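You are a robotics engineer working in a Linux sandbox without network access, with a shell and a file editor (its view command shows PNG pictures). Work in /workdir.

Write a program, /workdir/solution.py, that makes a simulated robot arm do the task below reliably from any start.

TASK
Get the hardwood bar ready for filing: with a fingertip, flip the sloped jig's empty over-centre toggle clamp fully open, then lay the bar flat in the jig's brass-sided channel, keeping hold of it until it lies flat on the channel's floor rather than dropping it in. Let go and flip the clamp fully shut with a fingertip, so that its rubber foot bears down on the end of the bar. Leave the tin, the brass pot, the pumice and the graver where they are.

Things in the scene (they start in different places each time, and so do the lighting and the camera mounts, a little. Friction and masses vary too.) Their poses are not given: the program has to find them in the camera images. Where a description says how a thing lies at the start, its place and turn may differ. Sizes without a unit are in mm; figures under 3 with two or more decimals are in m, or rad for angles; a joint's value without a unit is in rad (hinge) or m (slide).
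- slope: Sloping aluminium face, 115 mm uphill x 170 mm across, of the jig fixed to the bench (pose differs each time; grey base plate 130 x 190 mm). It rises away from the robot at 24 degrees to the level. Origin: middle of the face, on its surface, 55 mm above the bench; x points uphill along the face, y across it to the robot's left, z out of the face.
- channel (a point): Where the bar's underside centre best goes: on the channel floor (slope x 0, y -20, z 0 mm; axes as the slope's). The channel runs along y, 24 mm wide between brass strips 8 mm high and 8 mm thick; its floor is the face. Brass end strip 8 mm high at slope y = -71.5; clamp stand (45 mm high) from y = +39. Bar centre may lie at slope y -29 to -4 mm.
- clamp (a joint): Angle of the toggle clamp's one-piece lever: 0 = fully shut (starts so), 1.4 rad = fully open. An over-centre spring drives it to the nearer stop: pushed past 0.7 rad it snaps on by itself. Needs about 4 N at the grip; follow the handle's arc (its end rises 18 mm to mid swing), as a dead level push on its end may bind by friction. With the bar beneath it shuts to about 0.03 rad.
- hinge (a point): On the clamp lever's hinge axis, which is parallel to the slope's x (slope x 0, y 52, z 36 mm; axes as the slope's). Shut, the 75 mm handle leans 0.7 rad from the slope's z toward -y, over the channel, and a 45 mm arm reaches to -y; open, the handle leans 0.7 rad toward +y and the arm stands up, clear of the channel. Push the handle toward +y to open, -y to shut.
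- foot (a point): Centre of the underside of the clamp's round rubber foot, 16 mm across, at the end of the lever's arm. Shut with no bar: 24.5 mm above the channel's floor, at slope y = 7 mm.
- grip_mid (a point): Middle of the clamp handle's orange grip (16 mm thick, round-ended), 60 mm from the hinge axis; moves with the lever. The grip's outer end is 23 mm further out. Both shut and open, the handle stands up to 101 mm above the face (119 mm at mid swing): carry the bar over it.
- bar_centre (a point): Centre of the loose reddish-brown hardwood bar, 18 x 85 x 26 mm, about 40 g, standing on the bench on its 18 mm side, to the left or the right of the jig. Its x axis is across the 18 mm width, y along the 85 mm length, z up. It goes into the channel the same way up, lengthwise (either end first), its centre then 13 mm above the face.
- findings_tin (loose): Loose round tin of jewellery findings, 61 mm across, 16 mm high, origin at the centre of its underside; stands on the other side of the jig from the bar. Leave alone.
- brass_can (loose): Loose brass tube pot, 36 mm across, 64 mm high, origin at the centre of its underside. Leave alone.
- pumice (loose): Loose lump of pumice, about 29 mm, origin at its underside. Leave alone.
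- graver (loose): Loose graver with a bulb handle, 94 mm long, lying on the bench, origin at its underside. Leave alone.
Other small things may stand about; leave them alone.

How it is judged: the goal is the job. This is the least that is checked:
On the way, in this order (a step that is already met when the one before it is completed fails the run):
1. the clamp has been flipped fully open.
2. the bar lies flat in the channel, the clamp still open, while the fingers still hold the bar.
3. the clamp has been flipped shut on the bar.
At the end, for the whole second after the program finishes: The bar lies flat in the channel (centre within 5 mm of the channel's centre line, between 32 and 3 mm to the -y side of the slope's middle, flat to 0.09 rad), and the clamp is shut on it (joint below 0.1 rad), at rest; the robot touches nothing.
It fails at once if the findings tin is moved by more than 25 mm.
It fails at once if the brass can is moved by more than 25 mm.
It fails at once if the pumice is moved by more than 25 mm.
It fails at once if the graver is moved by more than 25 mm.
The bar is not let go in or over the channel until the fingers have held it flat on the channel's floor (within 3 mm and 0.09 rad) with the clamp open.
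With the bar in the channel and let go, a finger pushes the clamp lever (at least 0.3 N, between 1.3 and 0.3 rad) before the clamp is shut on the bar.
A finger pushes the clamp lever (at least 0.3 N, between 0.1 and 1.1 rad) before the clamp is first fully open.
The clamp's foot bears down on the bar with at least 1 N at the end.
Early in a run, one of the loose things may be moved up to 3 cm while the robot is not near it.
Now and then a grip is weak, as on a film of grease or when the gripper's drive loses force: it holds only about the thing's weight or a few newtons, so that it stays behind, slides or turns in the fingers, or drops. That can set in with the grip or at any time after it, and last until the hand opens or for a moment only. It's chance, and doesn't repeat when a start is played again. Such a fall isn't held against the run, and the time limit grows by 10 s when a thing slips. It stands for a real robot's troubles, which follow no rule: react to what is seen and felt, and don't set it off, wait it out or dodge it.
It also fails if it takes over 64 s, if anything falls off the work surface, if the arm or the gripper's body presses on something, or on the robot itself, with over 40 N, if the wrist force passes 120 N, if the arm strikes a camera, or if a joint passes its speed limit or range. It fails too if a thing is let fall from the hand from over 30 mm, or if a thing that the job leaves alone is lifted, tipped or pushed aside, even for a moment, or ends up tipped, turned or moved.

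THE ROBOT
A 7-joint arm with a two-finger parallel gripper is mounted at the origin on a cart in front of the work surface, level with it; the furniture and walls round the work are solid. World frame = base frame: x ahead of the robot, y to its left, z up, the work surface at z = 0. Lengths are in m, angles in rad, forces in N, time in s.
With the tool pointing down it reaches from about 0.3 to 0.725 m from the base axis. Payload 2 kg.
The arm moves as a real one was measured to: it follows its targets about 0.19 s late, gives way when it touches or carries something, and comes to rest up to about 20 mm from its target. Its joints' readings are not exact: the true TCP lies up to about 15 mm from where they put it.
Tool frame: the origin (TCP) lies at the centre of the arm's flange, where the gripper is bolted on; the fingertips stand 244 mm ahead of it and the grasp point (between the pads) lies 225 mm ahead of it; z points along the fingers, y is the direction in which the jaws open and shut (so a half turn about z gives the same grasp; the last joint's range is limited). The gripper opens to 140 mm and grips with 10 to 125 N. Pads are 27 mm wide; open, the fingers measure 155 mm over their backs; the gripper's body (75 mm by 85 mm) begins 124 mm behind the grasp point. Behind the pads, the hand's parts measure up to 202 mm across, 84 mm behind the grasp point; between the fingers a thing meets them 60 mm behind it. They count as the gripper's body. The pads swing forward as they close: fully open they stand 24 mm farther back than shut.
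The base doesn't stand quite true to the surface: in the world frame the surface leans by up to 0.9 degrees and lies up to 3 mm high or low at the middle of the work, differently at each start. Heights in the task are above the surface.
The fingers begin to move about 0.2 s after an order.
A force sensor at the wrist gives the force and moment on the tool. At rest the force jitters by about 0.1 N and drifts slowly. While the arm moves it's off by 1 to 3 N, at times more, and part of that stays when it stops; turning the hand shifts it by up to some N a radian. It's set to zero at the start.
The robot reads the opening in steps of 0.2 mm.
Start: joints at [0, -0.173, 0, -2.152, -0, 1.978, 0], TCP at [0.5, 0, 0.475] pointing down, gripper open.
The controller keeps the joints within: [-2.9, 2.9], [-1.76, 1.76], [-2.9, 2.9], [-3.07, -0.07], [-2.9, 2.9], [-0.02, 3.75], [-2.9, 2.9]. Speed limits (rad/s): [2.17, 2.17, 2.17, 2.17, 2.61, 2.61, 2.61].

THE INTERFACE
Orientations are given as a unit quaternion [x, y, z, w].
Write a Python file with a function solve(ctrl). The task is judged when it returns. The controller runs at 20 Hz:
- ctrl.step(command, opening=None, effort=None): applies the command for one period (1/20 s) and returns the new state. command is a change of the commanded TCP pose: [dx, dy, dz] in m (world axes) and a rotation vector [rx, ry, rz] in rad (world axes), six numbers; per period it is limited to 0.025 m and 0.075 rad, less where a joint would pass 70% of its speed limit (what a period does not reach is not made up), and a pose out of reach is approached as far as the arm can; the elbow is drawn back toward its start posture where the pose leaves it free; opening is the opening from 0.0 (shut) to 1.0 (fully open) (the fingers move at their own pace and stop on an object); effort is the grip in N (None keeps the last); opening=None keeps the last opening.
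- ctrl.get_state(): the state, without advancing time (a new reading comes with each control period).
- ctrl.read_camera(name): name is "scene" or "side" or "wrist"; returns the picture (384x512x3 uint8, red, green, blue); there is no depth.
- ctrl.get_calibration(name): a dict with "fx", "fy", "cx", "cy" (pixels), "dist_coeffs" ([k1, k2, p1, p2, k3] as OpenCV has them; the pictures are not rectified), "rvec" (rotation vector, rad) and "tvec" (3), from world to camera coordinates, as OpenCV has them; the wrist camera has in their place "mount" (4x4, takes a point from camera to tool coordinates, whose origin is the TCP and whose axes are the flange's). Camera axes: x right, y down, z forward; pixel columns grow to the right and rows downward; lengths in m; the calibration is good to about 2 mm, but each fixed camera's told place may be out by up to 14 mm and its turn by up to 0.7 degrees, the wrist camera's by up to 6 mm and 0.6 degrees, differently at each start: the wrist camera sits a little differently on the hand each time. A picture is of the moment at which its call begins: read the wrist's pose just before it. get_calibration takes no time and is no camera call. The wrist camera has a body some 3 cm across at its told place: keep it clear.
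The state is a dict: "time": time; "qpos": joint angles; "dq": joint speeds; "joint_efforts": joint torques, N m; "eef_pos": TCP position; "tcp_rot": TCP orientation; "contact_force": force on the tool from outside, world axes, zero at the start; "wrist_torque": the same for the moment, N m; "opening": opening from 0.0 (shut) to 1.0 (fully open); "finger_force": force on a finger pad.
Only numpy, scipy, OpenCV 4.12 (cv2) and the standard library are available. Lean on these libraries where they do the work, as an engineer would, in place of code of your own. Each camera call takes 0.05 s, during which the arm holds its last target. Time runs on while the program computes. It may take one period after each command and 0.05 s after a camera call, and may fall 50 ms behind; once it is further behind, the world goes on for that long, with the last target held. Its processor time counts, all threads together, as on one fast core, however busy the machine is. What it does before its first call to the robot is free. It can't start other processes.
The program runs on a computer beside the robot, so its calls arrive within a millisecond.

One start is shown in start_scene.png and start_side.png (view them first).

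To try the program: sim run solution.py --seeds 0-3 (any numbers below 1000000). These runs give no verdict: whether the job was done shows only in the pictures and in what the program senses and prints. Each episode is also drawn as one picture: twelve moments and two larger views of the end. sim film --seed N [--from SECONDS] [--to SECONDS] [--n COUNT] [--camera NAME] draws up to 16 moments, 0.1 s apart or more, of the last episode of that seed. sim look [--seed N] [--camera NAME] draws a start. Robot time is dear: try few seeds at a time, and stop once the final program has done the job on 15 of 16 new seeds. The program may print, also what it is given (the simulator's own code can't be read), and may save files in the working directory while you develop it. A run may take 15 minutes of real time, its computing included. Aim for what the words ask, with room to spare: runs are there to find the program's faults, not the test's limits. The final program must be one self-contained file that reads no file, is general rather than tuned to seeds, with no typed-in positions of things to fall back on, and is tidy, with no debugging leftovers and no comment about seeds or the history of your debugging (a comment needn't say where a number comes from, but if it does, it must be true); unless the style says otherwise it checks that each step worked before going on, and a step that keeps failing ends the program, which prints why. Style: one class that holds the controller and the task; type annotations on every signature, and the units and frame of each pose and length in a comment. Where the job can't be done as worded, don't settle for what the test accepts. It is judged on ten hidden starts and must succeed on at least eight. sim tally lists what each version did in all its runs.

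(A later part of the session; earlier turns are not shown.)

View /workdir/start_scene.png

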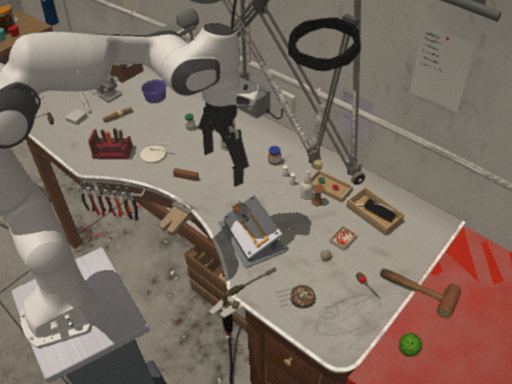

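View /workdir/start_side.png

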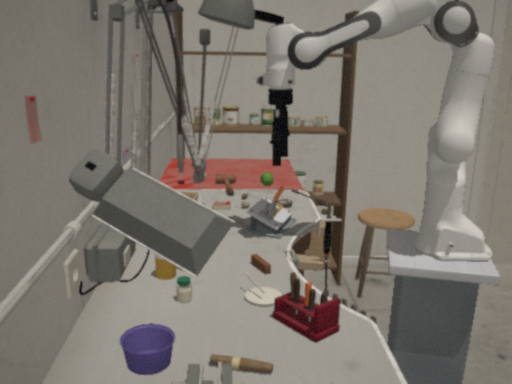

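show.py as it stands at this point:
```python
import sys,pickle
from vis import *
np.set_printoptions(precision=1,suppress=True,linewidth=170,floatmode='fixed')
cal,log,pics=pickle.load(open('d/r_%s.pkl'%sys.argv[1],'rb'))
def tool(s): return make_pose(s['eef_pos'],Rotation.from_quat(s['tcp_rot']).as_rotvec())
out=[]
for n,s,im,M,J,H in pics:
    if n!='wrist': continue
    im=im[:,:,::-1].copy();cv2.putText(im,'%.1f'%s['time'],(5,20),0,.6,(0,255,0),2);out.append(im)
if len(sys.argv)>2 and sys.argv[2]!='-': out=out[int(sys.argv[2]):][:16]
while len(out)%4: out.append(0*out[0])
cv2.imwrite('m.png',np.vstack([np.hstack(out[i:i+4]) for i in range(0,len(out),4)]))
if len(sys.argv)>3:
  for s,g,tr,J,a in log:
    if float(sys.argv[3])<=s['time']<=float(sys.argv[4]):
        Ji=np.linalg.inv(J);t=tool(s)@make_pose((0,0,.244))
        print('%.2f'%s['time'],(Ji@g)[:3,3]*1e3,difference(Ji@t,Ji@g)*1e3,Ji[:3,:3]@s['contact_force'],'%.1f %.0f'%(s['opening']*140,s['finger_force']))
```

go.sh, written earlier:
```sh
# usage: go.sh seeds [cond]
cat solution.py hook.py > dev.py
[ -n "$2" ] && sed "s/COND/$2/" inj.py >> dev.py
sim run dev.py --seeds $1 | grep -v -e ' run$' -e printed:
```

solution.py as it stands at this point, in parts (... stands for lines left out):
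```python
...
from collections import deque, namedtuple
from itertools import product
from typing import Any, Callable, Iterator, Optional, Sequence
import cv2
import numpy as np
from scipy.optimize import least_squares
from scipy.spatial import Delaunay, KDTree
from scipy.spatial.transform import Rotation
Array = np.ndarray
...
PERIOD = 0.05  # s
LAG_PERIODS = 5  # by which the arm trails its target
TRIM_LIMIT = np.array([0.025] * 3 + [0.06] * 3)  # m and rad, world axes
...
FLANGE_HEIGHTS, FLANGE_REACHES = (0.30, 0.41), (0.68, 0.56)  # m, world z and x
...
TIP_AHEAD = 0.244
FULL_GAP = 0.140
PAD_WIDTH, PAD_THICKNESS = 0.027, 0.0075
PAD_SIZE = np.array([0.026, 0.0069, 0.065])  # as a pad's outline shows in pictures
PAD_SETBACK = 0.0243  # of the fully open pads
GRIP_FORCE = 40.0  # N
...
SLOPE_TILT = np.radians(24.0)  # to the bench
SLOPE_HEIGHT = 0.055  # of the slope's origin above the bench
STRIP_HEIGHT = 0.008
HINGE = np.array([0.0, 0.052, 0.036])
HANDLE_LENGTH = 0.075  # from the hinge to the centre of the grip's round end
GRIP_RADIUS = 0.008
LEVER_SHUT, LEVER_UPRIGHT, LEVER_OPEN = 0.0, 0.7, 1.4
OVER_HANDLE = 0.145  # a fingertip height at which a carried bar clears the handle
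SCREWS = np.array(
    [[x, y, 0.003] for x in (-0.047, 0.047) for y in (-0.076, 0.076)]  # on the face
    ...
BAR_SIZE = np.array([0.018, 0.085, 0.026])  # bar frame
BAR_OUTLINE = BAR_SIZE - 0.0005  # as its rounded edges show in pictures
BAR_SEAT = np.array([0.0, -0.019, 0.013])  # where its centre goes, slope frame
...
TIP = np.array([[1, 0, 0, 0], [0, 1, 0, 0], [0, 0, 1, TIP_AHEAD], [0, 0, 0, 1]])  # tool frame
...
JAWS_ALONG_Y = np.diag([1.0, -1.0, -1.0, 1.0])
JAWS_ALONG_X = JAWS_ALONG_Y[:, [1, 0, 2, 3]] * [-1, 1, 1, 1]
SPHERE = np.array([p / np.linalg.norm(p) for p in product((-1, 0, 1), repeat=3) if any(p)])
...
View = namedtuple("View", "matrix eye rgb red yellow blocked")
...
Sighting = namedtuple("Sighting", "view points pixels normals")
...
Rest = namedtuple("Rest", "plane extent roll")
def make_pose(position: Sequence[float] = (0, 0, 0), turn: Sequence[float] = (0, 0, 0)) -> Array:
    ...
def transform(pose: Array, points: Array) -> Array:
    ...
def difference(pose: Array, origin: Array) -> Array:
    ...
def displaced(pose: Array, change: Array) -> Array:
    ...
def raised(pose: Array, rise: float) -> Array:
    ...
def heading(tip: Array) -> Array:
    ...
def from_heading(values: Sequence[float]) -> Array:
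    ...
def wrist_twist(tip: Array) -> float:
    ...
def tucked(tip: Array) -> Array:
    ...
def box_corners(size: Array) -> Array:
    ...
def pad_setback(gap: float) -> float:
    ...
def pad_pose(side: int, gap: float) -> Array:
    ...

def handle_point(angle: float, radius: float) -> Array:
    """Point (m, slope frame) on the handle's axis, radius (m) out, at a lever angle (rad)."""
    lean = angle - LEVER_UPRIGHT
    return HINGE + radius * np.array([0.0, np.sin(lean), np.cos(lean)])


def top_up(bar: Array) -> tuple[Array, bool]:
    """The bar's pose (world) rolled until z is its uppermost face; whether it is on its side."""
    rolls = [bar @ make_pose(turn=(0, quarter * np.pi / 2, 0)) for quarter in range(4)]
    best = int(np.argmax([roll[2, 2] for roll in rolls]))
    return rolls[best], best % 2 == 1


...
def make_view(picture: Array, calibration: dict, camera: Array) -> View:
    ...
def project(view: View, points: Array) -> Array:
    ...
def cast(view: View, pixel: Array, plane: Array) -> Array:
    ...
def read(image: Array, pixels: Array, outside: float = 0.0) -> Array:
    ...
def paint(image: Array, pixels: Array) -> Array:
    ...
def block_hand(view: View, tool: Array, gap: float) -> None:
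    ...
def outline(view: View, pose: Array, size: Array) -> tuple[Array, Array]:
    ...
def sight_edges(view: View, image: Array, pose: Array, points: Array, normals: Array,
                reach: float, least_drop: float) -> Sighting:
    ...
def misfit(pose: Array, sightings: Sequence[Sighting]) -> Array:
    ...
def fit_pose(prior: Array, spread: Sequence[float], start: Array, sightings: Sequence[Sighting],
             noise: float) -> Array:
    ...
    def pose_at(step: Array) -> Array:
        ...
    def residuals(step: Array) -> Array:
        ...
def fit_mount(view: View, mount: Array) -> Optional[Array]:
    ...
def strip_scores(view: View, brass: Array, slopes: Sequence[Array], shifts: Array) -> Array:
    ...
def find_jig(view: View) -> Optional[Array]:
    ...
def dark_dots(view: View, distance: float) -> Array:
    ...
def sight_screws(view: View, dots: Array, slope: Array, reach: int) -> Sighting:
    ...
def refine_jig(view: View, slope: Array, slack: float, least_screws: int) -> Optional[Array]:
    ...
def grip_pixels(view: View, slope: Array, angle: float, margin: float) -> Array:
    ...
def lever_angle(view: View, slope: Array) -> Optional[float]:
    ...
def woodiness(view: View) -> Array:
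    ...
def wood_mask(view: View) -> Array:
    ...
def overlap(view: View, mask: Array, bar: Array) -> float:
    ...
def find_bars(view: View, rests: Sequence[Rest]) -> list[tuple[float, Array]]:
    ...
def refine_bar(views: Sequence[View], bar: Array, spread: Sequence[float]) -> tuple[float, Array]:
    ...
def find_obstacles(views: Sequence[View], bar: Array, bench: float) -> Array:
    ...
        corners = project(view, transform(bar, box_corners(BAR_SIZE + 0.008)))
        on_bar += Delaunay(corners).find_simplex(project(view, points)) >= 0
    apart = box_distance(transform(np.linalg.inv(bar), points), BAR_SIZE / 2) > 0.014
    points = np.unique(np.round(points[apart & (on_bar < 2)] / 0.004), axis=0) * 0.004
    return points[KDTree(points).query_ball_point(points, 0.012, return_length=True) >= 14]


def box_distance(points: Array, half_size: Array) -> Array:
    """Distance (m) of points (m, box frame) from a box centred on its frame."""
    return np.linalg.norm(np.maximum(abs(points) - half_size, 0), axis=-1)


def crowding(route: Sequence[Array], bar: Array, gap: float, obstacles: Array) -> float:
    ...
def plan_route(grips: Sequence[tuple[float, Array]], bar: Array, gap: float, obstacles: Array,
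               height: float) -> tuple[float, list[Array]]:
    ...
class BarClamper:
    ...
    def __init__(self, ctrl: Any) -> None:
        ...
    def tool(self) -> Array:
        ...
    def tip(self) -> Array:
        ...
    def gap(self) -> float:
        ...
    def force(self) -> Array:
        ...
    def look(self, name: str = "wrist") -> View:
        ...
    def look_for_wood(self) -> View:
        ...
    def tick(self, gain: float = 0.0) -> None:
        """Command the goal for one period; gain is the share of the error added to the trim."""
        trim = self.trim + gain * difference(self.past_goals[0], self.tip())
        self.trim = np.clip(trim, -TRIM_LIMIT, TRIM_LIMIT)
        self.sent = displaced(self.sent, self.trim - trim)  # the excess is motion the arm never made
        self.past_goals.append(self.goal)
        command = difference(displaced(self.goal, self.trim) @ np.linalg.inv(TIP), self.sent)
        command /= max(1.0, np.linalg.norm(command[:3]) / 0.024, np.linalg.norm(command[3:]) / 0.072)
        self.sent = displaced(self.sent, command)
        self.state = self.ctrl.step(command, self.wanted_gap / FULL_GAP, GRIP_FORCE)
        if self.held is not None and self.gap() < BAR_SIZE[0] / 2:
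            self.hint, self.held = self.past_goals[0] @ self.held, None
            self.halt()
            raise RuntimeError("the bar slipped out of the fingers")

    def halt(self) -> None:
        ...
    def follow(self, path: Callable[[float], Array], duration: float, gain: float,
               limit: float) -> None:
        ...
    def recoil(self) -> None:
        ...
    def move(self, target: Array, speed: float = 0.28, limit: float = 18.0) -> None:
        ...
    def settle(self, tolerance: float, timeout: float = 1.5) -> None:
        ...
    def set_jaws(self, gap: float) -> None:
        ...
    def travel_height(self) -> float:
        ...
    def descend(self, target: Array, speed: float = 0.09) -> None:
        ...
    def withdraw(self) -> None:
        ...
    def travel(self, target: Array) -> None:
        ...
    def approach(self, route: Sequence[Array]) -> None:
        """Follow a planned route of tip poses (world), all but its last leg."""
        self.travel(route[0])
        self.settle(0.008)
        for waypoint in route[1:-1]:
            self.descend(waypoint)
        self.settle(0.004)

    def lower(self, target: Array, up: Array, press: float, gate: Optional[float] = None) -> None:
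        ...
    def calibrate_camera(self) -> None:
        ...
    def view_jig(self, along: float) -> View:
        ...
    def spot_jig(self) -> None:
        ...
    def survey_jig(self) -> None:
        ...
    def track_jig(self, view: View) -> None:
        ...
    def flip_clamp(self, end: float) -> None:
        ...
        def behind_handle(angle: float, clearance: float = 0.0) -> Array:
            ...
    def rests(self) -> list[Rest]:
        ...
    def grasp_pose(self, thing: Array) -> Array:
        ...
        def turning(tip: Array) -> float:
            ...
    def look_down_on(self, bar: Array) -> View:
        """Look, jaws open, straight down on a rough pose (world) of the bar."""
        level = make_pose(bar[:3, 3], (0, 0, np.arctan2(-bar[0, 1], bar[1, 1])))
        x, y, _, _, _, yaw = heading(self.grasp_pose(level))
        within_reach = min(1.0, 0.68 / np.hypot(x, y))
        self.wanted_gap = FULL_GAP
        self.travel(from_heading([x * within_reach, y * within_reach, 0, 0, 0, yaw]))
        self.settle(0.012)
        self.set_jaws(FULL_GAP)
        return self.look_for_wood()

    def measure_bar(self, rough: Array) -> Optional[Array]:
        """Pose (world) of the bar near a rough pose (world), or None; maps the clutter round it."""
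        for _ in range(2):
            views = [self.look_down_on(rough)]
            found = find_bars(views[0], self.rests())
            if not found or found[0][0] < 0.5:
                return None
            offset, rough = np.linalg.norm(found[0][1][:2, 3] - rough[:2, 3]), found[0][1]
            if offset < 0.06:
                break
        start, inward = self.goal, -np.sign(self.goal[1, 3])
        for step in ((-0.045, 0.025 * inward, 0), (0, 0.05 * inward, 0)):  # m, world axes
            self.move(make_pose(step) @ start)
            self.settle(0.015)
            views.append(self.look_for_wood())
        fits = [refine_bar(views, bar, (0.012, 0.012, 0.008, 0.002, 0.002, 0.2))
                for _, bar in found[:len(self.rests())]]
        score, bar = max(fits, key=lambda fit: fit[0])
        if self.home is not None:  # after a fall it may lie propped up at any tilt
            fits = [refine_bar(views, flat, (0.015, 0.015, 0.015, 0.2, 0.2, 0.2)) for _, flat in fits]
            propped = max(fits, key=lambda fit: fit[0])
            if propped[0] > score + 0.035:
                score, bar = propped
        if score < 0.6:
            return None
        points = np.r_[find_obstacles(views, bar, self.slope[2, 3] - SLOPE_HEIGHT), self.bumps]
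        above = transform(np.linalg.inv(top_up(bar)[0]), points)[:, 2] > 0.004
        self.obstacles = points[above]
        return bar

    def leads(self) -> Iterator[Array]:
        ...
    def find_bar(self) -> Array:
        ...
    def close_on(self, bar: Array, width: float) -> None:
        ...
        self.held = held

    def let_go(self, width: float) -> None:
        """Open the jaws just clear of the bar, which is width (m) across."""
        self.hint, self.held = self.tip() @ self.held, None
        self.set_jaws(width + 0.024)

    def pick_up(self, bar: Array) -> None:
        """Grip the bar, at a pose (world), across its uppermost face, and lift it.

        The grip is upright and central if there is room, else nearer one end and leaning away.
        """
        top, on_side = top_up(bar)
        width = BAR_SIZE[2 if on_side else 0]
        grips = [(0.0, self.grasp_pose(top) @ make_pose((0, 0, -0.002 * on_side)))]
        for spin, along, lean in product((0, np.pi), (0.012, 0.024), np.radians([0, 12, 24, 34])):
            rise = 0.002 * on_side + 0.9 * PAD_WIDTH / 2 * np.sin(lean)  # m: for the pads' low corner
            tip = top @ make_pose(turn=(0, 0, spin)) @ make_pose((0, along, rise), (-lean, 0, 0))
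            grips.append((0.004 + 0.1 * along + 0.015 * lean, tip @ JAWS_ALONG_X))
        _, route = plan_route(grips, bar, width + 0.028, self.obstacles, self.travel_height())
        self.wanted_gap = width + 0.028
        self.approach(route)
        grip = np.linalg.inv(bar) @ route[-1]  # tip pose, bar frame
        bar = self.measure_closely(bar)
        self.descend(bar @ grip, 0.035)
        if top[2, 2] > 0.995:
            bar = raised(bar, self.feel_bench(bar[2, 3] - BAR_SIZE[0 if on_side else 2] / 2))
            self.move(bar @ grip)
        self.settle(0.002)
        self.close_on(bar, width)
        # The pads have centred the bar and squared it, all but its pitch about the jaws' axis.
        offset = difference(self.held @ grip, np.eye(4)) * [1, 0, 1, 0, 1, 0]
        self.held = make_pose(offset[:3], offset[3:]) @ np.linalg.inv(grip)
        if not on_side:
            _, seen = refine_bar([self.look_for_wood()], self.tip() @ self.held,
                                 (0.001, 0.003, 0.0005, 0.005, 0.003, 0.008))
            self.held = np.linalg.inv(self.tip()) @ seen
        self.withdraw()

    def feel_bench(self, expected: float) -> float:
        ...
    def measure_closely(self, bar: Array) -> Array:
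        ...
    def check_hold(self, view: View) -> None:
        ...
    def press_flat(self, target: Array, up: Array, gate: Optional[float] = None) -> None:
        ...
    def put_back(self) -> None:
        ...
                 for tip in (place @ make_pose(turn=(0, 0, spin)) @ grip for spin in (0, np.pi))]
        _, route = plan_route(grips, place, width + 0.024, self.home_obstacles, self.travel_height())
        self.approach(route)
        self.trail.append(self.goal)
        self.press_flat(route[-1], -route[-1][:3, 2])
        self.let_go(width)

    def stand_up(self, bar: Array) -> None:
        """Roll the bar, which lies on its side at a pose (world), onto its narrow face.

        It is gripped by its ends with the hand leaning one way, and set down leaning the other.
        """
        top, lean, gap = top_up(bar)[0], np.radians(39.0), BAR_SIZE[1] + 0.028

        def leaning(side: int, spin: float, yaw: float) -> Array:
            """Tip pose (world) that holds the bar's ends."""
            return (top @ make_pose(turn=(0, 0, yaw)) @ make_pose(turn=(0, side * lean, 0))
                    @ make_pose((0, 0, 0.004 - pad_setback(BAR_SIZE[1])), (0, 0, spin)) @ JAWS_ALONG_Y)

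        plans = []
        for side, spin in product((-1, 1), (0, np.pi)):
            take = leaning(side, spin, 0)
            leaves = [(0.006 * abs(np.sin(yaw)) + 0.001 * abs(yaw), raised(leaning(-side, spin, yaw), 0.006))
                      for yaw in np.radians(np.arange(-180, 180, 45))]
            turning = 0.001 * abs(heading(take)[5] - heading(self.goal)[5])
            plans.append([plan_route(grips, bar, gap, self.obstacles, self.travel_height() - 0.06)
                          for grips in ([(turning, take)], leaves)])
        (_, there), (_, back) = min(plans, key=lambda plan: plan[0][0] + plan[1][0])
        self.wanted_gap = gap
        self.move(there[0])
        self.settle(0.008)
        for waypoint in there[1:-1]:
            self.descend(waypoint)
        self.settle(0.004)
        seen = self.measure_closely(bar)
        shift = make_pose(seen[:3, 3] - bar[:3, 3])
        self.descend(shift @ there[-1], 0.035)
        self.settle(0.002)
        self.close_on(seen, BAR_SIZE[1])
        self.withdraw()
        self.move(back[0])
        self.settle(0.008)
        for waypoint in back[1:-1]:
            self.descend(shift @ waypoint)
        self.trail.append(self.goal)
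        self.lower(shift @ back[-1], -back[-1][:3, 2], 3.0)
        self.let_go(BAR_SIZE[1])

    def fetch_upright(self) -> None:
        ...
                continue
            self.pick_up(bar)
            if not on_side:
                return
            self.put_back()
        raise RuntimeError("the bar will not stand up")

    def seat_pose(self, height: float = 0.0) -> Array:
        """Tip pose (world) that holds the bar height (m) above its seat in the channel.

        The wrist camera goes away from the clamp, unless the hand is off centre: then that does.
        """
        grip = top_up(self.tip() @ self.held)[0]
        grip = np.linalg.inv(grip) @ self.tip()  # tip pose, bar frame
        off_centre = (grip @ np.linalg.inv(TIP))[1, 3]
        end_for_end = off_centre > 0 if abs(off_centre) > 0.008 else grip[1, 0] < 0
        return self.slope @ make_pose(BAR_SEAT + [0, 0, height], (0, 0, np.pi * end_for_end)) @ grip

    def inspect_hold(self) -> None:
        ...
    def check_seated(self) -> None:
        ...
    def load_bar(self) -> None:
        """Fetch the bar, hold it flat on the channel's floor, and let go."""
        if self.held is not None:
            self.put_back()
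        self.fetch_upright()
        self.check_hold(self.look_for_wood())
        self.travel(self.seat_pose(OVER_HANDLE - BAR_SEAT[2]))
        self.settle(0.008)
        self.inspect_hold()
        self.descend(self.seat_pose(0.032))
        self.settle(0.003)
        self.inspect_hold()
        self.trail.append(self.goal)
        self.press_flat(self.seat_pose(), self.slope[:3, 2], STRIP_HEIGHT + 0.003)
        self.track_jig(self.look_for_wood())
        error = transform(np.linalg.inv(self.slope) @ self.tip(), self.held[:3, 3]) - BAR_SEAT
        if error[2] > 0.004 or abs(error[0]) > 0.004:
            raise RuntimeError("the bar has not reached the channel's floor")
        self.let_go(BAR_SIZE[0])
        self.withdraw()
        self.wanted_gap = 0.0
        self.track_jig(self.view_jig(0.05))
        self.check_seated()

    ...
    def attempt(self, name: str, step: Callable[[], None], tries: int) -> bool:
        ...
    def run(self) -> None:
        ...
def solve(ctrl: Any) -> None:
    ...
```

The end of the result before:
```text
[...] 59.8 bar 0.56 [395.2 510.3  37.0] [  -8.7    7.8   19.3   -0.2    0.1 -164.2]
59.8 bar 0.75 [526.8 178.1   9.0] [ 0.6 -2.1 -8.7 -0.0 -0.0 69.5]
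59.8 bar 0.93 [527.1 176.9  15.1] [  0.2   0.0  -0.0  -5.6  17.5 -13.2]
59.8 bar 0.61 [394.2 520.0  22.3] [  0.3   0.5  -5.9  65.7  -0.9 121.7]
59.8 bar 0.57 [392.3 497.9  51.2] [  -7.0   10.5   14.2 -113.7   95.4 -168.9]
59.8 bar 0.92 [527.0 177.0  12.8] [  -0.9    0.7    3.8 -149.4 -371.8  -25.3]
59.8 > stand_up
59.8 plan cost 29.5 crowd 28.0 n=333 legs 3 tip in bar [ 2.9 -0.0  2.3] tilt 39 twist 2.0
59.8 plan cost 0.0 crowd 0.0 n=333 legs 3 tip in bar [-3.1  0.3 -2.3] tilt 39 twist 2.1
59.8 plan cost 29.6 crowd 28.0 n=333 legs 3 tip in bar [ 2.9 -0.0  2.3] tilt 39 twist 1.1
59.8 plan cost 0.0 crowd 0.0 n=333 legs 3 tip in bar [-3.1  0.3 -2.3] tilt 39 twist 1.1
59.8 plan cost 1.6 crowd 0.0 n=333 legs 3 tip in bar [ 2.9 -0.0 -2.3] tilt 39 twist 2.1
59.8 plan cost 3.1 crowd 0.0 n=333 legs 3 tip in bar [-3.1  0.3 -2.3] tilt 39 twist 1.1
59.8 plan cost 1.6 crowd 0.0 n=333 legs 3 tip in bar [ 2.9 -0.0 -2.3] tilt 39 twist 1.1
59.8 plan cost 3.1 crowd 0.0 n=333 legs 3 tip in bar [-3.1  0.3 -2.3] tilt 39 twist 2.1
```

```bash
cd /workdir; python3 - <<'E'
import pickle,numpy as np
from solution import *
np.set_printoptions(precision=1,suppress=True,linewidth=170,floatmode='fixed')
cal,log,pics=pickle.load(open('/workdir/d/r_5214.pkl','rb'))
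for a,b in((14.1,16.5),(24.6,25.3),(34.5,35),(54,55)):
  for s,g,*_ in log:
    if a<s['time']<b:
        t=make_pose(s['eef_pos'],Rotation.from_quat(s['tcp_rot']).as_rotvec())@TIP
        print('%.2f'%s['time'],g[:3,3]*1e3,t[:3,3]*1e3,s['contact_force'],round(s['finger_force']))
  print()
E
python3 show.py 5214 7
```

View /workdir/m.png

```text
14.14 [520.6 182.7  15.4] [519.1 183.5  18.1] [-0.9 -0.6  0.1] 0
14.19 [520.6 182.7  14.5] [519.2 183.5  16.9] [-0.5 -0.5 -0.0] 0
14.24 [520.6 182.7  13.6] [519.3 183.5  16.0] [-0.2 -0.5 -0.1] 0
14.29 [520.6 182.7  12.7] [519.6 183.4  15.4] [-0.2 -0.7 -0.3] 0
14.34 [520.6 182.7  11.8] [519.8 183.4  14.8] [-0.4 -0.6 -0.3] 0
14.39 [520.6 182.7  10.9] [520.1 183.3  14.3] [-0.3 -0.8 -0.2] 0
14.44 [520.6 182.7  10.0] [520.4 183.2  13.8] [-0.4 -0.7 -0.1] 0
14.49 [520.6 182.7   9.1] [520.6 183.2  13.2] [-0.4 -0.7  0.2] 0
14.54 [520.6 182.7   8.2] [520.7 183.1  12.5] [-0.5 -0.8  0.5] 0
14.59 [520.6 182.7   7.3] [520.8 183.0  11.7] [-0.5 -0.5 -0.0] 0
14.64 [520.6 182.7   6.4] [520.8 183.0  10.9] [-0.3 -0.7  0.1] 0
14.69 [520.6 182.7   5.5] [520.8 182.9   9.9] [-0.3 -0.9  0.1] 0
14.74 [520.6 182.7   4.6] [520.8 182.8   9.0] [-0.5 -0.6  0.2] 0
14.79 [520.6 182.7   3.7] [520.8 182.8   8.0] [-3.3 -2.4 11.2] 7
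14.84 [520.6 182.7   6.0] [520.9 182.8   8.1] [-3.3 -2.1  7.3] 4
14.89 [520.6 182.7   6.0] [520.9 182.8   8.1] [-2.9 -1.8  6.9] 3
14.94 [520.6 182.7   6.0] [520.9 182.8   8.1] [-3.1 -1.4  6.0] 3
14.99 [520.6 182.7   6.0] [520.9 182.8   8.1] [-2.9 -1.3  5.8] 3
15.04 [520.6 182.7   6.0] [520.9 182.8   8.1] [-2.9 -1.3  5.8] 2
15.09 [520.6 182.7   7.3] [520.9 182.8   8.1] [-3.0 -1.3  5.8] 3
15.14 [520.6 182.7  10.4] [520.9 182.8   8.1] [-2.9 -1.4  5.9] 3
15.19 [520.6 182.7  14.5] [520.9 182.8   8.1] [-3.2 -1.3  6.0] 3
15.24 [520.6 182.7  18.5] [520.9 182.8   8.1] [-2.8 -1.2  3.9] 2
15.29 [520.6 182.7  21.7] [521.0 182.9   8.2] [-2.5 -1.2  1.7] 1
15.34 [520.6 182.7  22.9] [521.1 182.9   8.4] [-0.8 -0.7 -0.2] 0
15.39 [520.6 182.7  22.9] [521.4 183.0   8.9] [-0.6 -0.8 -0.5] 0
15.44 [520.6 182.7  22.9] [521.9 183.1   9.8] [-0.5 -0.6 -0.2] 0
15.49 [520.6 182.7  22.9] [522.5 183.3  10.9] [-0.9 -0.7 -0.0] 0
15.54 [520.6 182.7  22.9] [523.1 183.4  12.0] [-0.7 -0.7 -0.0] 0
15.59 [520.6 182.7  22.9] [523.7 183.6  13.0] [-0.5 -0.8 -0.2] 0
15.64 [520.6 182.7  22.9] [524.1 183.7  13.8] [-0.5 -0.9  0.1] 0
15.69 [520.6 182.7  22.9] [524.4 183.8  14.4] [-0.3 -0.8  0.0] 0
15.74 [520.6 182.7  22.9] [524.7 183.9  14.9] [-0.6 -0.8 -0.4] 0
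15.79 [520.6 182.7  22.9] [525.0 184.0  15.4] [-0.5 -0.6 -0.3] 0
15.84 [520.6 182.7  22.9] [525.3 184.1  16.0] [-0.4 -0.7 -0.2] 0
15.89 [520.6 182.7  22.9] [525.7 184.2  16.7] [-0.7 -0.7 -0.1] 0
15.94 [520.6 182.7  22.9] [525.7 184.2  17.4] [-0.7 -0.7 -0.2] 0
15.99 [520.6 182.7  22.9] [525.5 184.1  18.2] [-0.7 -0.8 -0.1] 0
16.04 [520.6 182.7  22.9] [525.0 184.0  19.0] [-0.6 -0.6 -0.2] 0
16.09 [520.6 182.7  22.9] [524.5 183.7  19.8] [-0.5 -0.6  0.2] 0
16.14 [520.6 182.7  22.9] [523.9 183.5  20.5] [-0.6 -0.8  0.0] 0
16.19 [520.6 182.7  22.9] [523.3 183.2  21.3] [-0.4 -0.9 -0.3] 0
16.24 [520.6 182.7  22.9] [522.7 183.0  21.9] [-0.0 -1.0 -0.5] 0
16.29 [520.6 182.7  22.9] [522.2 182.8  22.5] [-0.0 -0.7 -0.2] 0
16.34 [520.6 182.7  22.9] [521.8 182.6  23.0] [-0.2 -1.0 -0.2] 0
16.39 [520.6 182.7  22.9] [521.3 182.4  23.3] [-0.1 -0.8 -0.2] 0
16.44 [520.6 182.7  22.9] [521.0 182.2  23.5] [-0.2 -0.9 -0.2] 0
16.49 [520.6 182.7  22.9] [520.7 182.1  23.6] [-0.0 -0.8 -0.1] 0

24.64 [611.0 113.1  98.3] [601.9 111.6 121.2] [ 0.1 -0.2 -0.6] 0
24.69 [611.0 113.1  92.1] [601.4 111.5 114.8] [-0.2  0.3 -0.1] 0
24.74 [611.0 113.1  86.2] [601.0 111.4 108.4] [ 0.2 -0.3 -0.7] 0
24.79 [611.0 113.1  80.6] [600.7 111.2 102.1] [-0.1  0.1 -0.3] 0
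24.84 [611.0 113.1  75.3] [600.4 111.0  96.0] [ 0.1 -0.8 -0.1] 0
24.89 [611.0 113.1  70.3] [600.2 110.8  89.9] [-0.3 -0.2  0.6] 0
24.94 [611.0 113.1  65.7] [600.1 110.7  84.2] [-5.7  9.5 19.7] 0
24.99 [597.6 114.9  92.9] [601.6 113.2  81.2] [0.5 1.9 1.7] 0
25.04 [597.6 114.9  92.9] [602.5 113.8  77.6] [ 1.2  2.3 -0.6] 0
25.09 [597.6 114.9  92.9] [602.3 114.2  75.1] [ 2.0  1.1 -2.6] 0
25.14 [597.6 114.9  92.9] [602.1 114.7  75.1] [ 0.7 -0.6 -0.5] 0
25.19 [597.6 114.9  92.9] [602.9 115.1  77.0] [ 0.7 -0.5 -0.4] 0
25.24 [597.6 114.9  92.9] [603.9 115.3  79.5] [-0.4 -0.6 -0.2] 0
25.29 [597.6 114.9  92.9] [605.0 115.5  82.2] [-0.8 -0.1 -0.2] 0

34.55 [622.4 115.5  28.2] [628.4 118.2  43.3] [-4.5  2.6 -0.5] 0
34.60 [621.7 115.3  26.3] [630.0 117.5  40.9] [-3.3  2.1 -0.7] 0
34.65 [621.2 115.1  24.7] [631.6 116.5  38.4] [-2.2  1.4 -0.7] 0
34.70 [620.8 115.0  23.4] [633.0 115.2  36.0] [-1.3  1.0 -0.4] 0
34.75 [625.3 121.1  33.4] [634.2 113.9  33.7] [-0.4  0.1 -0.1] 0
34.80 [625.3 121.1  33.4] [635.1 112.6  31.9] [ 0.3 -0.6 -1.1] 0
34.85 [625.3 121.1  33.4] [635.2 111.8  31.4] [-1.8 -0.1 -2.3] 0
34.90 [625.3 121.1  33.4] [635.2 112.0  31.4] [-2.1  0.9 -0.8] 0
34.95 [625.3 121.1  33.4] [635.2 112.2  31.5] [-2.2  0.8 -0.8] 0

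54.05 [521.8 179.6  23.9] [521.7 180.1  27.5] [-0.4 -0.9 -0.2] 42
54.10 [521.8 179.6  23.0] [521.7 180.1  26.6] [-0.6 -0.6  0.0] 42
54.15 [521.8 179.6  22.1] [521.7 180.1  25.8] [-0.8 -0.8 -0.4] 42
54.20 [521.8 179.6  21.2] [521.8 180.1  24.9] [-0.3 -0.4 -0.2] 42
54.25 [521.8 179.6  20.3] [521.8 180.1  24.0] [-0.5 -0.5  0.0] 42
54.30 [521.9 179.6  19.4] [521.8 180.1  23.1] [-0.7 -0.7 -0.1] 42
54.35 [521.9 179.6  18.5] [521.8 180.1  22.2] [-0.5 -0.6  0.5] 42
54.40 [521.9 179.6  17.6] [521.8 180.1  21.4] [-1.9 -0.8  7.9] 43
54.45 [521.9 179.6  19.4] [522.0 180.2  21.4] [-1.7 -0.7  4.4] 42
54.50 [521.9 179.6  19.4] [522.0 180.2  21.4] [-1.3 -0.6  3.7] 42
54.55 [521.9 179.6  19.4] [522.1 180.2  21.4] [-1.4 -0.7  3.5] 42
54.60 [521.9 179.6  19.4] [522.1 180.2  21.4] [-1.5 -0.8  3.5] 42
54.65 [521.9 179.6  19.4] [522.1 180.2  21.4] [-1.6 -0.7  3.6] 42
54.70 [521.9 179.6  18.5] [522.1 180.2  21.4] [-1.4 -0.8  3.5] 42
54.75 [521.9 179.6  17.6] [522.0 180.2  21.4] [-1.5 -0.7  3.3] 42
54.80 [521.9 179.6  16.7] [522.1 180.2  21.4] [-1.3 -0.7  3.6] 42
54.85 [521.9 179.6  15.8] [522.1 180.2  21.4] [-1.6 -0.6  3.5] 42
54.90 [521.9 179.6  14.9] [522.1 180.2  21.4] [-1.5 -0.7  3.5] 42
54.95 [521.9 179.6  14.0] [522.0 180.2  21.4] [-1.8 -0.9  4.7] 42
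```

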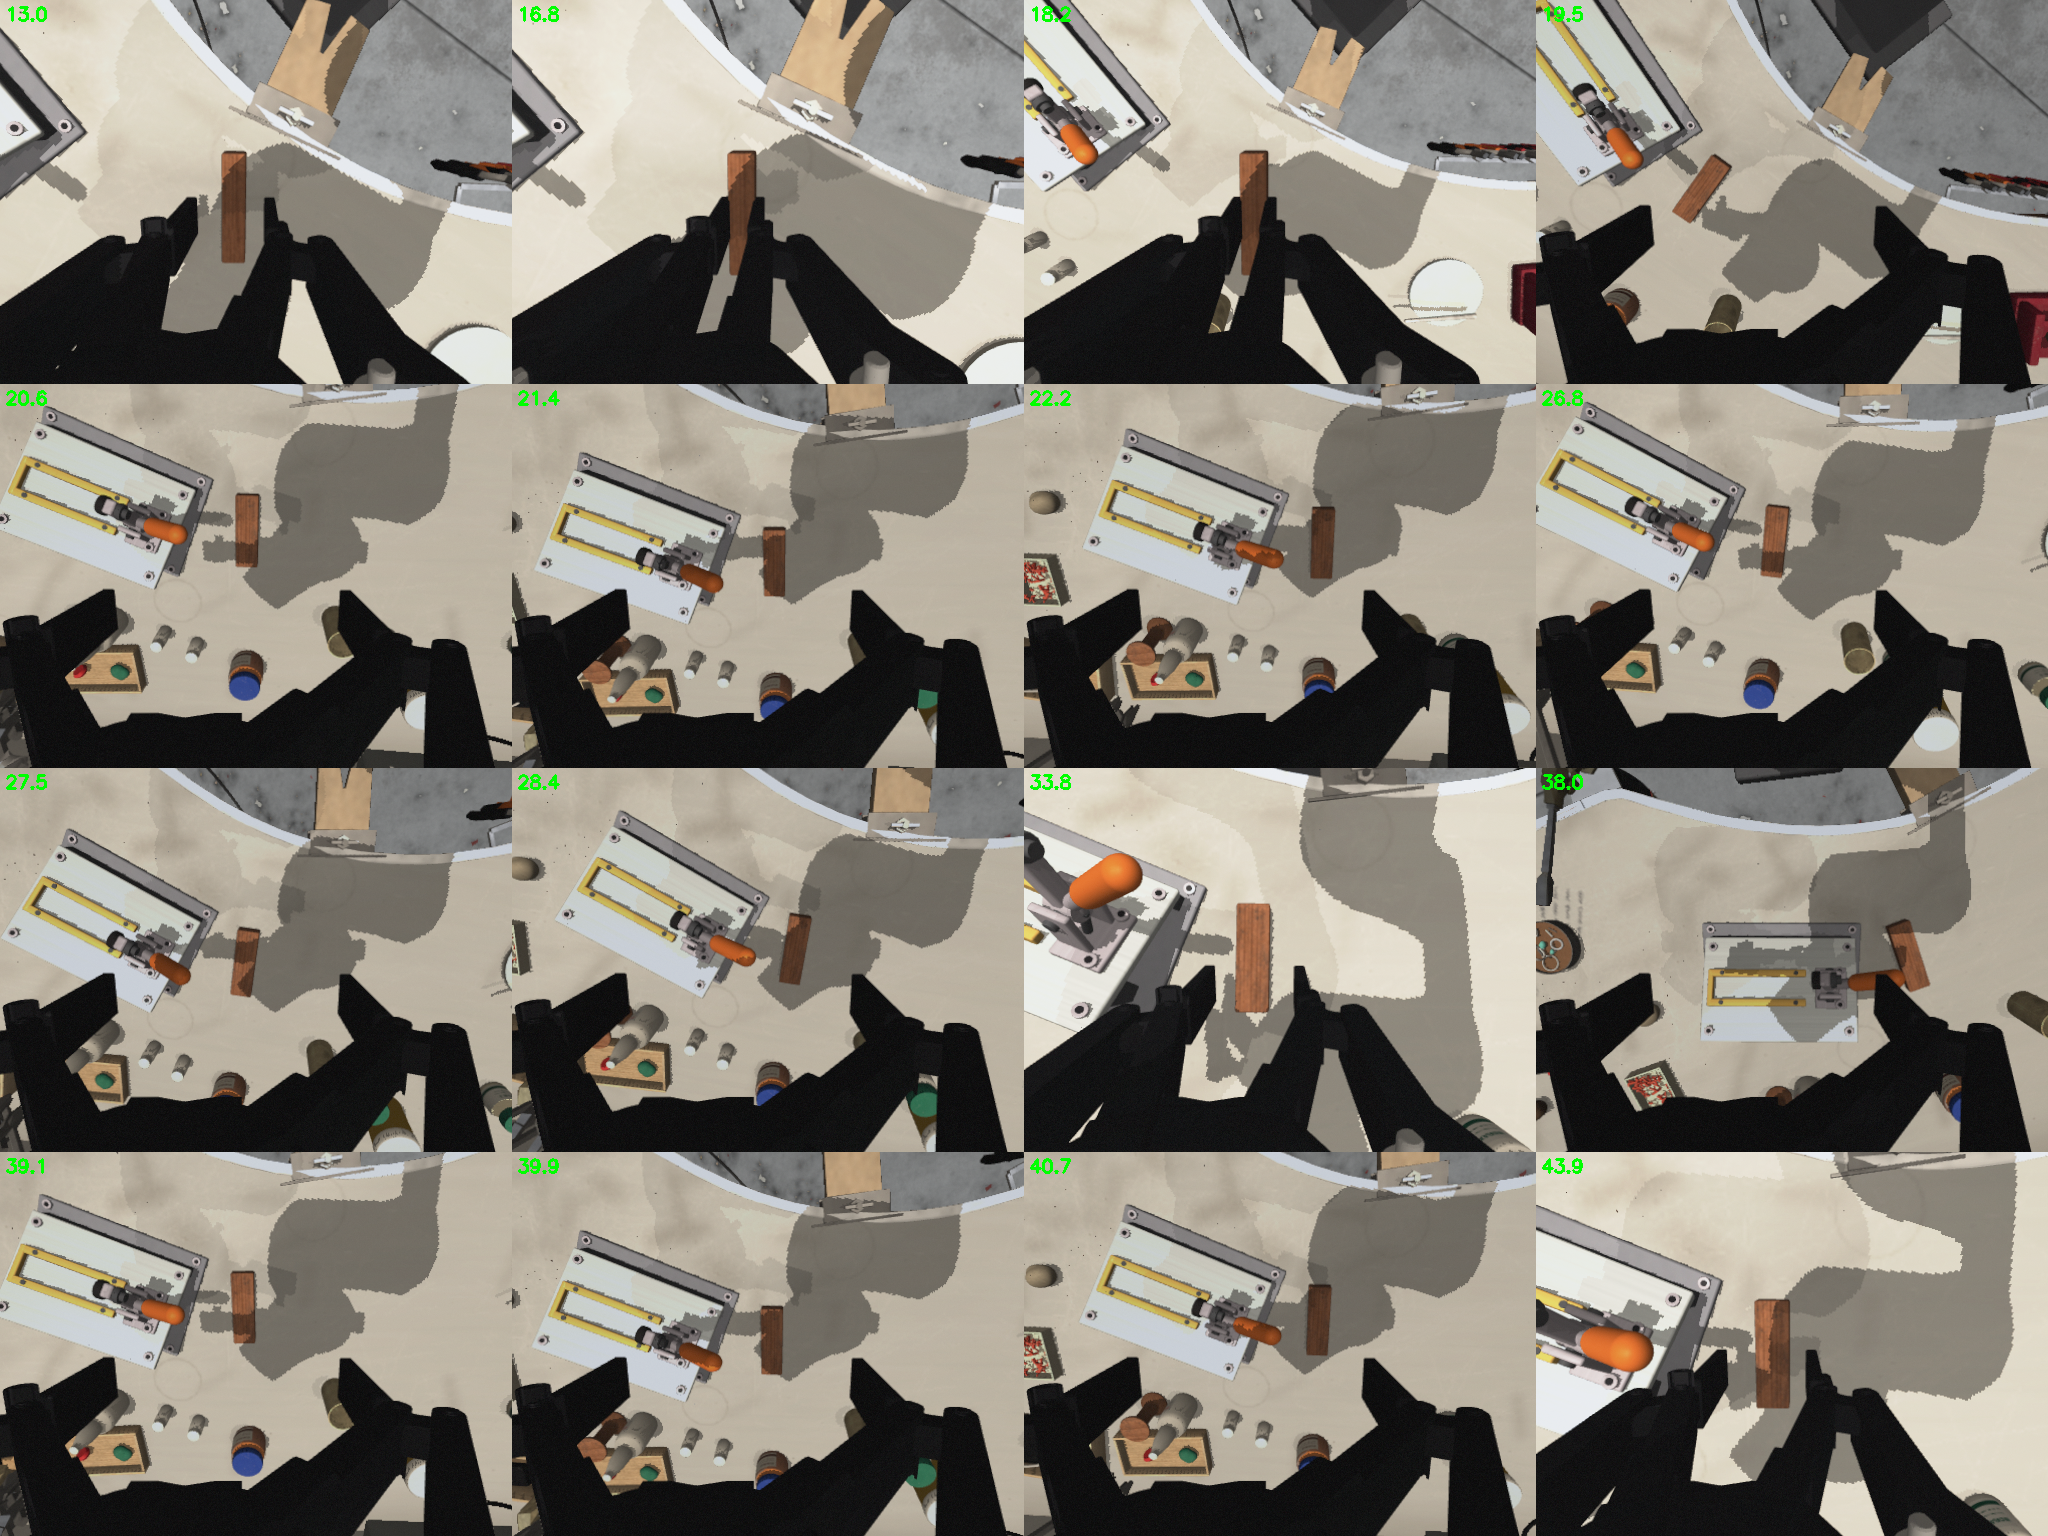

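```bash
cd /workdir; python3 - <<'E'
s=open('solution.py').read()
def rep(a,b):
    global s
    assert s.count(a)==1,(s.count(a),a); s=s.replace(a,b)
def between(a,b,new):
    global s
    i=s.index(a);j=s.index(b,i); s=s[:i]+new+s[j:]
rep("def box_distance(",'''def open_jig_points() -> Array:
    """Points (m, slope frame) over the jig's face, its clamp's stand and its open lever."""
    face = np.mgrid[-0.0575:0.0575:9j, -0.085:0.085:13j, 0:1].reshape(3, -1).T
    stand = np.mgrid[-0.015:0.015:3j, 0.039:0.065:3j, 0.005:0.045:3j].reshape(3, -1).T
    handle = [handle_point(LEVER_OPEN, radius) for radius in np.linspace(0.015, HANDLE_LENGTH, 6)]
    arm_and_foot = [(0, 0.048, 0.06), (0, 0.044, 0.08), (0, 0.038, 0.079)]
    lever = np.r_[handle, arm_and_foot][:, None] + GRIP_RADIUS * SPHERE[::2]
    return np.r_[face, stand, lever.reshape(-1, 3)]


def box_distance(''')
rep('''        points = np.r_[find_obstacles(views, bar, self.slope[2, 3] - SLOPE_HEIGHT), self.bumps]
''','''        points = np.r_[find_obstacles(views, bar, self.slope[2, 3] - SLOPE_HEIGHT), self.bumps,
                       transform(self.slope, open_jig_points())]
''')
rep('''        self.travel(route[0])
        self.settle(0.008)
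''','''        if np.linalg.norm(route[0][:2, 3] - self.goal[:2, 3]) > 0.1:
            self.travel(route[0])
        self.move(route[0])
        self.settle(0.01)
''')
rep('''    def pick_up(self, bar: Array) -> None:
        """Grip the bar, at a pose (world), across its uppermost face, and lift it.
''','''    def pick_up(self, bar: Array, height: float) -> None:
        """Come down from a height (m, world), grip the bar at a pose (world) across, and lift it.
''')
rep("self.obstacles, self.travel_height())\n        self.wanted_gap = width","self.obstacles, height)\n        self.wanted_gap = width")
between("    def stand_up(","    def seat_pose(",'''    def clear_height(self, bar: Array) -> float:
        """Height (m, world) at which the hand can turn over the clutter round a pose (world)."""
        near = np.linalg.norm(self.obstacles[:, :2] - bar[:2, 3], axis=1) < 0.16
        return min(np.max(self.obstacles[near, 2], initial=bar[2, 3] + 0.03) + 0.03, self.travel_height())

    def plan_roll(self, bar: Array) -> tuple[float, list[Array], list[Array]]:
        """Cost (m) and the two routes to stand up the bar, on its side at a pose (world).

        It is gripped by its ends with the hand leaning one way, and set down leaning the other,
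        where it lies or, if that is not on the bench, where it first stood.
        """
        top, lean, gap = top_up(bar)[0], np.radians(39.0), BAR_SIZE[1] + 0.026
        if top[2, 2] > 0.995:
            place, clutter, height = raised(top, 0.006), self.obstacles, self.clear_height(bar)
        else:
            place, clutter, height = raised(self.home, 0.002), self.home_obstacles, self.travel_height()

        def end_grip(side: int, spin: float) -> Array:
            """Tip pose, in the frame of the bar rolled top up, that holds it by its ends."""
            return (make_pose(turn=(0, side * lean, 0))
                    @ make_pose((0, 0, 0.004 - pad_setback(BAR_SIZE[1])), (0, 0, spin)) @ JAWS_ALONG_Y)

        plans = []
        for side, spin in product((-1, 1), (0, np.pi)):
            take = top @ end_grip(side, spin)
            leaves = []
            for yaw in np.radians(np.arange(-180, 180, 45)):
                leave = place @ make_pose(turn=(0, 0, yaw)) @ end_grip(-side, spin)
                turning = abs(heading(leave)[5] - heading(take)[5])
                leaves.append((0.006 * abs(np.sin(yaw)) + 0.002 * turning, leave))
            turning = abs(heading(take)[5] - heading(self.goal)[5])
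            out_cost, out = plan_route([(0.002 * turning, take)], bar, gap, self.obstacles, height)
            back_cost, back = plan_route(leaves, place, gap, clutter, height)
            plans.append((out_cost + back_cost, out, back))
        return min(plans, key=lambda plan: plan[0])

    def stand_up(self, bar: Array, out: Sequence[Array], back: Sequence[Array]) -> Array:
        """Roll the bar at a pose (world) upright by the routes from plan_roll; its new pose (world)."""
        self.wanted_gap = BAR_SIZE[1] + 0.026
        self.approach(out)
        seen = self.measure_closely(bar)
        self.descend(make_pose(seen[:3, 3] - bar[:3, 3]) @ out[-1], 0.04)
        self.settle(0.003)
        self.close_on(seen, BAR_SIZE[1])
        self.withdraw()
        self.approach(back)
        self.descend(back[-1] @ make_pose((0, 0, -0.016)), 0.04)
        self.lower(back[-1], -back[-1][:3, 2], 3.0)
        self.let_go(BAR_SIZE[1])
        self.withdraw()
        return raised(levelled(self.hint), -0.002)

    def fetch_upright(self) -> None:
        """End with the bar gripped the right way up, standing it up first if it has fallen."""
        for _ in range(3):
            self.hint = bar = self.find_bar()
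            if self.home is None:
                self.home, self.home_obstacles = bar, self.obstacles
            top, on_side = top_up(bar)
            if top[2, 2] < 0.65:
                raise RuntimeError("the bar lies too steeply to be gripped")
            if not on_side:
                self.pick_up(bar, self.travel_height())
                return
            cost, out, back = self.plan_roll(bar)
            if cost > 0.035:  # its ends are hemmed in
                self.pick_up(bar, self.travel_height())
                self.put_back()
                continue
            bar = self.stand_up(bar, out, back)
            if top[2, 2] > 0.995:
                self.pick_up(bar, self.clear_height(bar))
                return
        raise RuntimeError("the bar will not stand up")

''')
rep("def top_up(",'''def levelled(bar: Array) -> Array:
    """The upright, level pose (world) at the place and along the length of the bar's pose."""
    return make_pose(bar[:3, 3], (0, 0, np.arctan2(-bar[0, 1], bar[1, 1])))


def top_up(''')
rep('''        level = make_pose(bar[:3, 3], (0, 0, np.arctan2(-bar[0, 1], bar[1, 1])))
        x, y, _, _, _, yaw = heading(self.grasp_pose(level))''','''        x, y, _, _, _, yaw = heading(self.grasp_pose(levelled(bar)))''')
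rep('''self.hint, self.held = self.past_goals[0] @ self.held, None''','''self.hint, self.held = self.tip() @ self.held, None''')
rep("self.view_jig(0.05))","self.view_jig(0.09))")
open('solution.py','w').write(s)
E
sh go.sh 5-7; sh go.sh 13; sh go.sh 16
```

```text
seed 5: stopped at 74.00 s: out of time (74.0 s, 1.77 s of it while the program computed)
  peaks (forces smoothed over 0.04 s; joint_speed as a share of its limit): {'wrist_N': 15.23, 'joint_speed': 0.54}
    24.7 s, lay the bar in the channel: the bar has not reached the channel's floor
    50.4 s, lay the bar in the channel: the bar has not reached the channel's floor
    saved 5214 ['7.0 lever 1.45', '10.3 plan cost 0.0 crowd 0.0 n=519 legs 3 tip in bar [-0.0  0.0  0.0] tilt 0 twist 0.5', '15.4 lowered [ 0.3  0.1  8.5 -1.1  0.1  1.2]', '15.4 felt 6.3', '23.8 lowered [-0.1  1.6 -6.1 -2.8  0.2  0.7]', '24.7 lowered [ 0.1  1.6 -5.6 -3.3  1.4  0.9]', '24.7 plan cost 0.5 crowd 0.0 n=519 legs 3 tip in bar [-0.2 -1.1  0.4] tilt 0 twist 0.5', '31.3 lowered [ 0.2  1.0 -6.2 -4.6 -0.9 -0.2]', '32.3 lowered [ 0.7  1.7 -6.1 -8.4  0.7 -0.9]', '36.2 plan cost 0.0 crowd 0.0 n=594 legs 3 tip in bar [0.0 0.0 0.0] tilt 0 twist 0.5', '41.5 lowered [ 0.8 -1.3 10.2  2.3  1.6  2.3]', '41.5 felt 4.6', '49.6 lowered [ -0.1   1.6 -12.5  -2.5   0.1   0.8]', '50.4 lowered [  0.5   1.9 -11.4  -4.6   1.5   0.6]', '50.4 plan cost 0.5 crowd 0.0 n=519 legs 3 tip in bar [-0.2 -0.3  0.4] tilt 0 twist 0.5', '56.6 lowered [  0.0   0.5 -12.4  -3.7  -1.2  -0.4]', '57.7 lowered [  1.7   3.4 -11.9 -11.2   5.7   0.8]', '61.7 plan cost 0.0 crowd 0.0 n=605 legs 3 tip in bar [ 0.0 -0.0  0.0] tilt 0 twist 0.5', '66.9 lowered [ 0.7 -1.2 11.6  1.6  1.3  1.7]', '66.9 felt 3.3']
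seed 6: stopped at 64.00 s: out of time (64.0 s, 1.24 s of it while the program computed)
  peaks (forces smoothed over 0.04 s; joint_speed as a share of its limit): {'wrist_N': 16.58, 'joint_speed': 0.64}
    24.4 s, lay the bar in the channel: the bar has not reached the channel's floor
    50.7 s, lay the bar in the channel: the bar has not reached the channel's floor
    saved 1793 ['6.8 lever 1.45', '10.1 plan cost 0.0 crowd 0.0 n=377 legs 3 tip in bar [0.0 0.0 0.0] tilt 0 twist 0.2', '15.1 lowered [ 0.3 -0.1 12.1 -0.8  0.8  0.9]', '15.1 felt 2.7', '23.6 lowered [-0.0  1.8 -5.1 -3.1  0.1  0.4]', '24.4 lowered [ 0.1  2.2 -4.6 -5.0  1.2  0.4]', '24.4 plan cost 0.2 crowd 0.0 n=377 legs 3 tip in bar [-0.1  0.4  0.9] tilt 0 twist 0.2', '31.2 lowered [ 0.3  1.9 -4.1 -9.3 -0.3 -1.5]', '32.3 lowered [ 0.9  2.0 -3.9 -4.9  3.1  9.3]', '36.3 plan cost 0.0 crowd 0.0 n=494 legs 3 tip in bar [-0.0  0.0 -0.0] tilt 0 twist 0.2', '41.4 lowered [ 0.5 -1.6 12.5  3.7  1.5  2.1]', '41.4 felt 2.3', '49.8 lowered [-0.0  1.9 -5.7 -3.4  0.3  0.6]', '50.7 lowered [ 0.1  2.1 -5.3 -4.3  1.3  0.7]', '50.7 plan cost 0.2 crowd 0.0 n=377 legs 3 tip in bar [-0.1  0.5  0.9] tilt 0 twist 0.2', '57.7 lowered [ 0.3  1.9 -4.1 -9.2 -0.2 -1.0]', '58.8 lowered [ 1.0  1.9 -3.9 -4.5  3.6 10.0]', '62.8 plan cost 0.0 crowd 0.0 n=488 legs 3 tip in bar [-0.0 -0.0  0.0] tilt 0 twist 0.2']
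seed 7: stopped at 64.00 s: out of time (64.0 s, 2.01 s of it while the program computed)
  peaks (forces smoothed over 0.04 s; joint_speed as a share of its limit): {'wrist_N': 16.68, 'joint_speed': 0.47}
    27.7 s, lay the bar in the channel: the bar has not reached the channel's floor
    44.9 s, lay the bar in the channel: the bar does not show between the fingers
    saved 1424 ['7.2 lever 1.45', '11.3 plan cost 0.0 crowd 0.0 n=474 legs 3 tip in bar [-0.0 -0.0 -0.0] tilt 0 twist 0.6', '16.5 lowered [ 0.2 -0.1 13.0  0.6  0.6 -0.8]', '16.5 felt 1.9', '26.9 lowered [-0.5  2.1 -5.2 -5.3 -2.7  0.5]', '27.7 lowered [ -0.2   2.0  -4.8 -13.3  -3.7   7.2]', '27.7 plan cost 0.6 crowd 0.0 n=474 legs 3 tip in bar [ 0.0 -0.5  0.3] tilt 0 twist 0.6', '36.2 lowered [ 0.3 -0.1 -1.1  1.0  0.4  0.1]', '37.2 lowered [ 0.3 -0.1 -0.8  0.6  0.8  0.2]', '41.5 plan cost 0.0 crowd 0.0 n=407 legs 3 tip in bar [-0.0  0.0  0.0] tilt 0 twist 0.6', '48.5 plan cost 0.0 crowd 0.0 n=389 legs 3 tip in bar [0.0 0.0 0.0] tilt 0 twist 0.6', '53.8 lowered [ 0.0 -0.5 12.3  1.5  0.5 -0.7]', '53.8 felt 2.5']
seed 5 drawn, picture: /workdir/pics/film_25_5.png
seed 6 drawn, picture: /workdir/pics/film_25_6.png
seed 7 drawn, picture: /workdir/pics/film_25_7.png
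seed 13: ran (37.64 s, 0.49 s of it while the program computed)
  peaks (forces smoothed over 0.04 s; joint_speed as a share of its limit): {'wrist_N': 12.56, 'joint_speed': 0.65}
    The bar is clamped in the channel.
    saved 1574 ['7.0 lever 1.45', '10.8 plan cost 0.0 crowd 0.0 n=816 legs 3 tip in bar [0.0 0.0 0.0] tilt 0 twist 1.8', '16.9 lowered [-0.3  1.0 13.6 -0.7 -0.6  1.1]', '16.9 felt 1.3', '25.7 lowered [-0.0  1.7 -4.6 -2.8 -0.7 -0.5]', '26.6 lowered [-0.2  2.0 -4.1 -4.3 -2.0 -1.4]', '36.2 lever 0.025']
seed 13 drawn, picture: /workdir/pics/film_26_13.png
seed 16: stopped at 74.00 s: out of time (74.0 s, 1.27 s of it while the program computed)
  peaks (forces smoothed over 0.04 s; joint_speed as a share of its limit): {'wrist_N': 27.91, 'joint_speed': 0.65}
    26.5 s, lay the bar in the channel: the bar has not reached the channel's floor
    60.3 s, lay the bar in the channel: the hand met something on its way
    saved 0826 ['7.0 lever 1.45', '11.2 plan cost 0.0 crowd 0.0 n=1004 legs 3 tip in bar [-0.0  0.0  0.0] tilt 0 twist 2.3', '16.9 lowered [-2.4  3.0 12.7  1.4 -3.8 -0.6]', '16.9 felt 2.1', '25.6 lowered [ 0.0  1.3 -4.8 -1.9 -0.5 -1.5]', '26.5 lowered [-0.2  2.0 -4.2 -4.8 -2.3 -3.0]', '26.5 plan cost 0.8 crowd 0.0 n=1004 legs 3 tip in bar [-0.3 -0.5  0.8] tilt 0 twist 0.8', '35.2 lowered [ 2.1 -2.7 -2.9 -1.8  3.2 -0.1]', '36.1 lowered [ 2.9 -4.5 -2.3  5.6  6.8  0.5]', '43.3 plan cost 0.0 crowd 0.0 n=1177 legs 3 tip in bar [0.0 0.0 0.0] tilt 0 twist 2.3', '49.1 lowered [-2.5  2.6 13.1 -0.5 -2.0  0.8]', '49.1 felt 1.7', '58.2 lowered [-0.1  2.2  2.2 -4.6 -0.8 -0.3]', '59.1 lowered [-0.2  2.2  2.4 -4.8 -2.6 -1.8]', '64.1 plan cost 12.7 crowd 0.0 n=216 legs 3 tip in bar [  0.0 -24.0   4.9] tilt 33 twist 1.4']
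seed 16 drawn, picture: /workdir/pics/film_27_16.png
```

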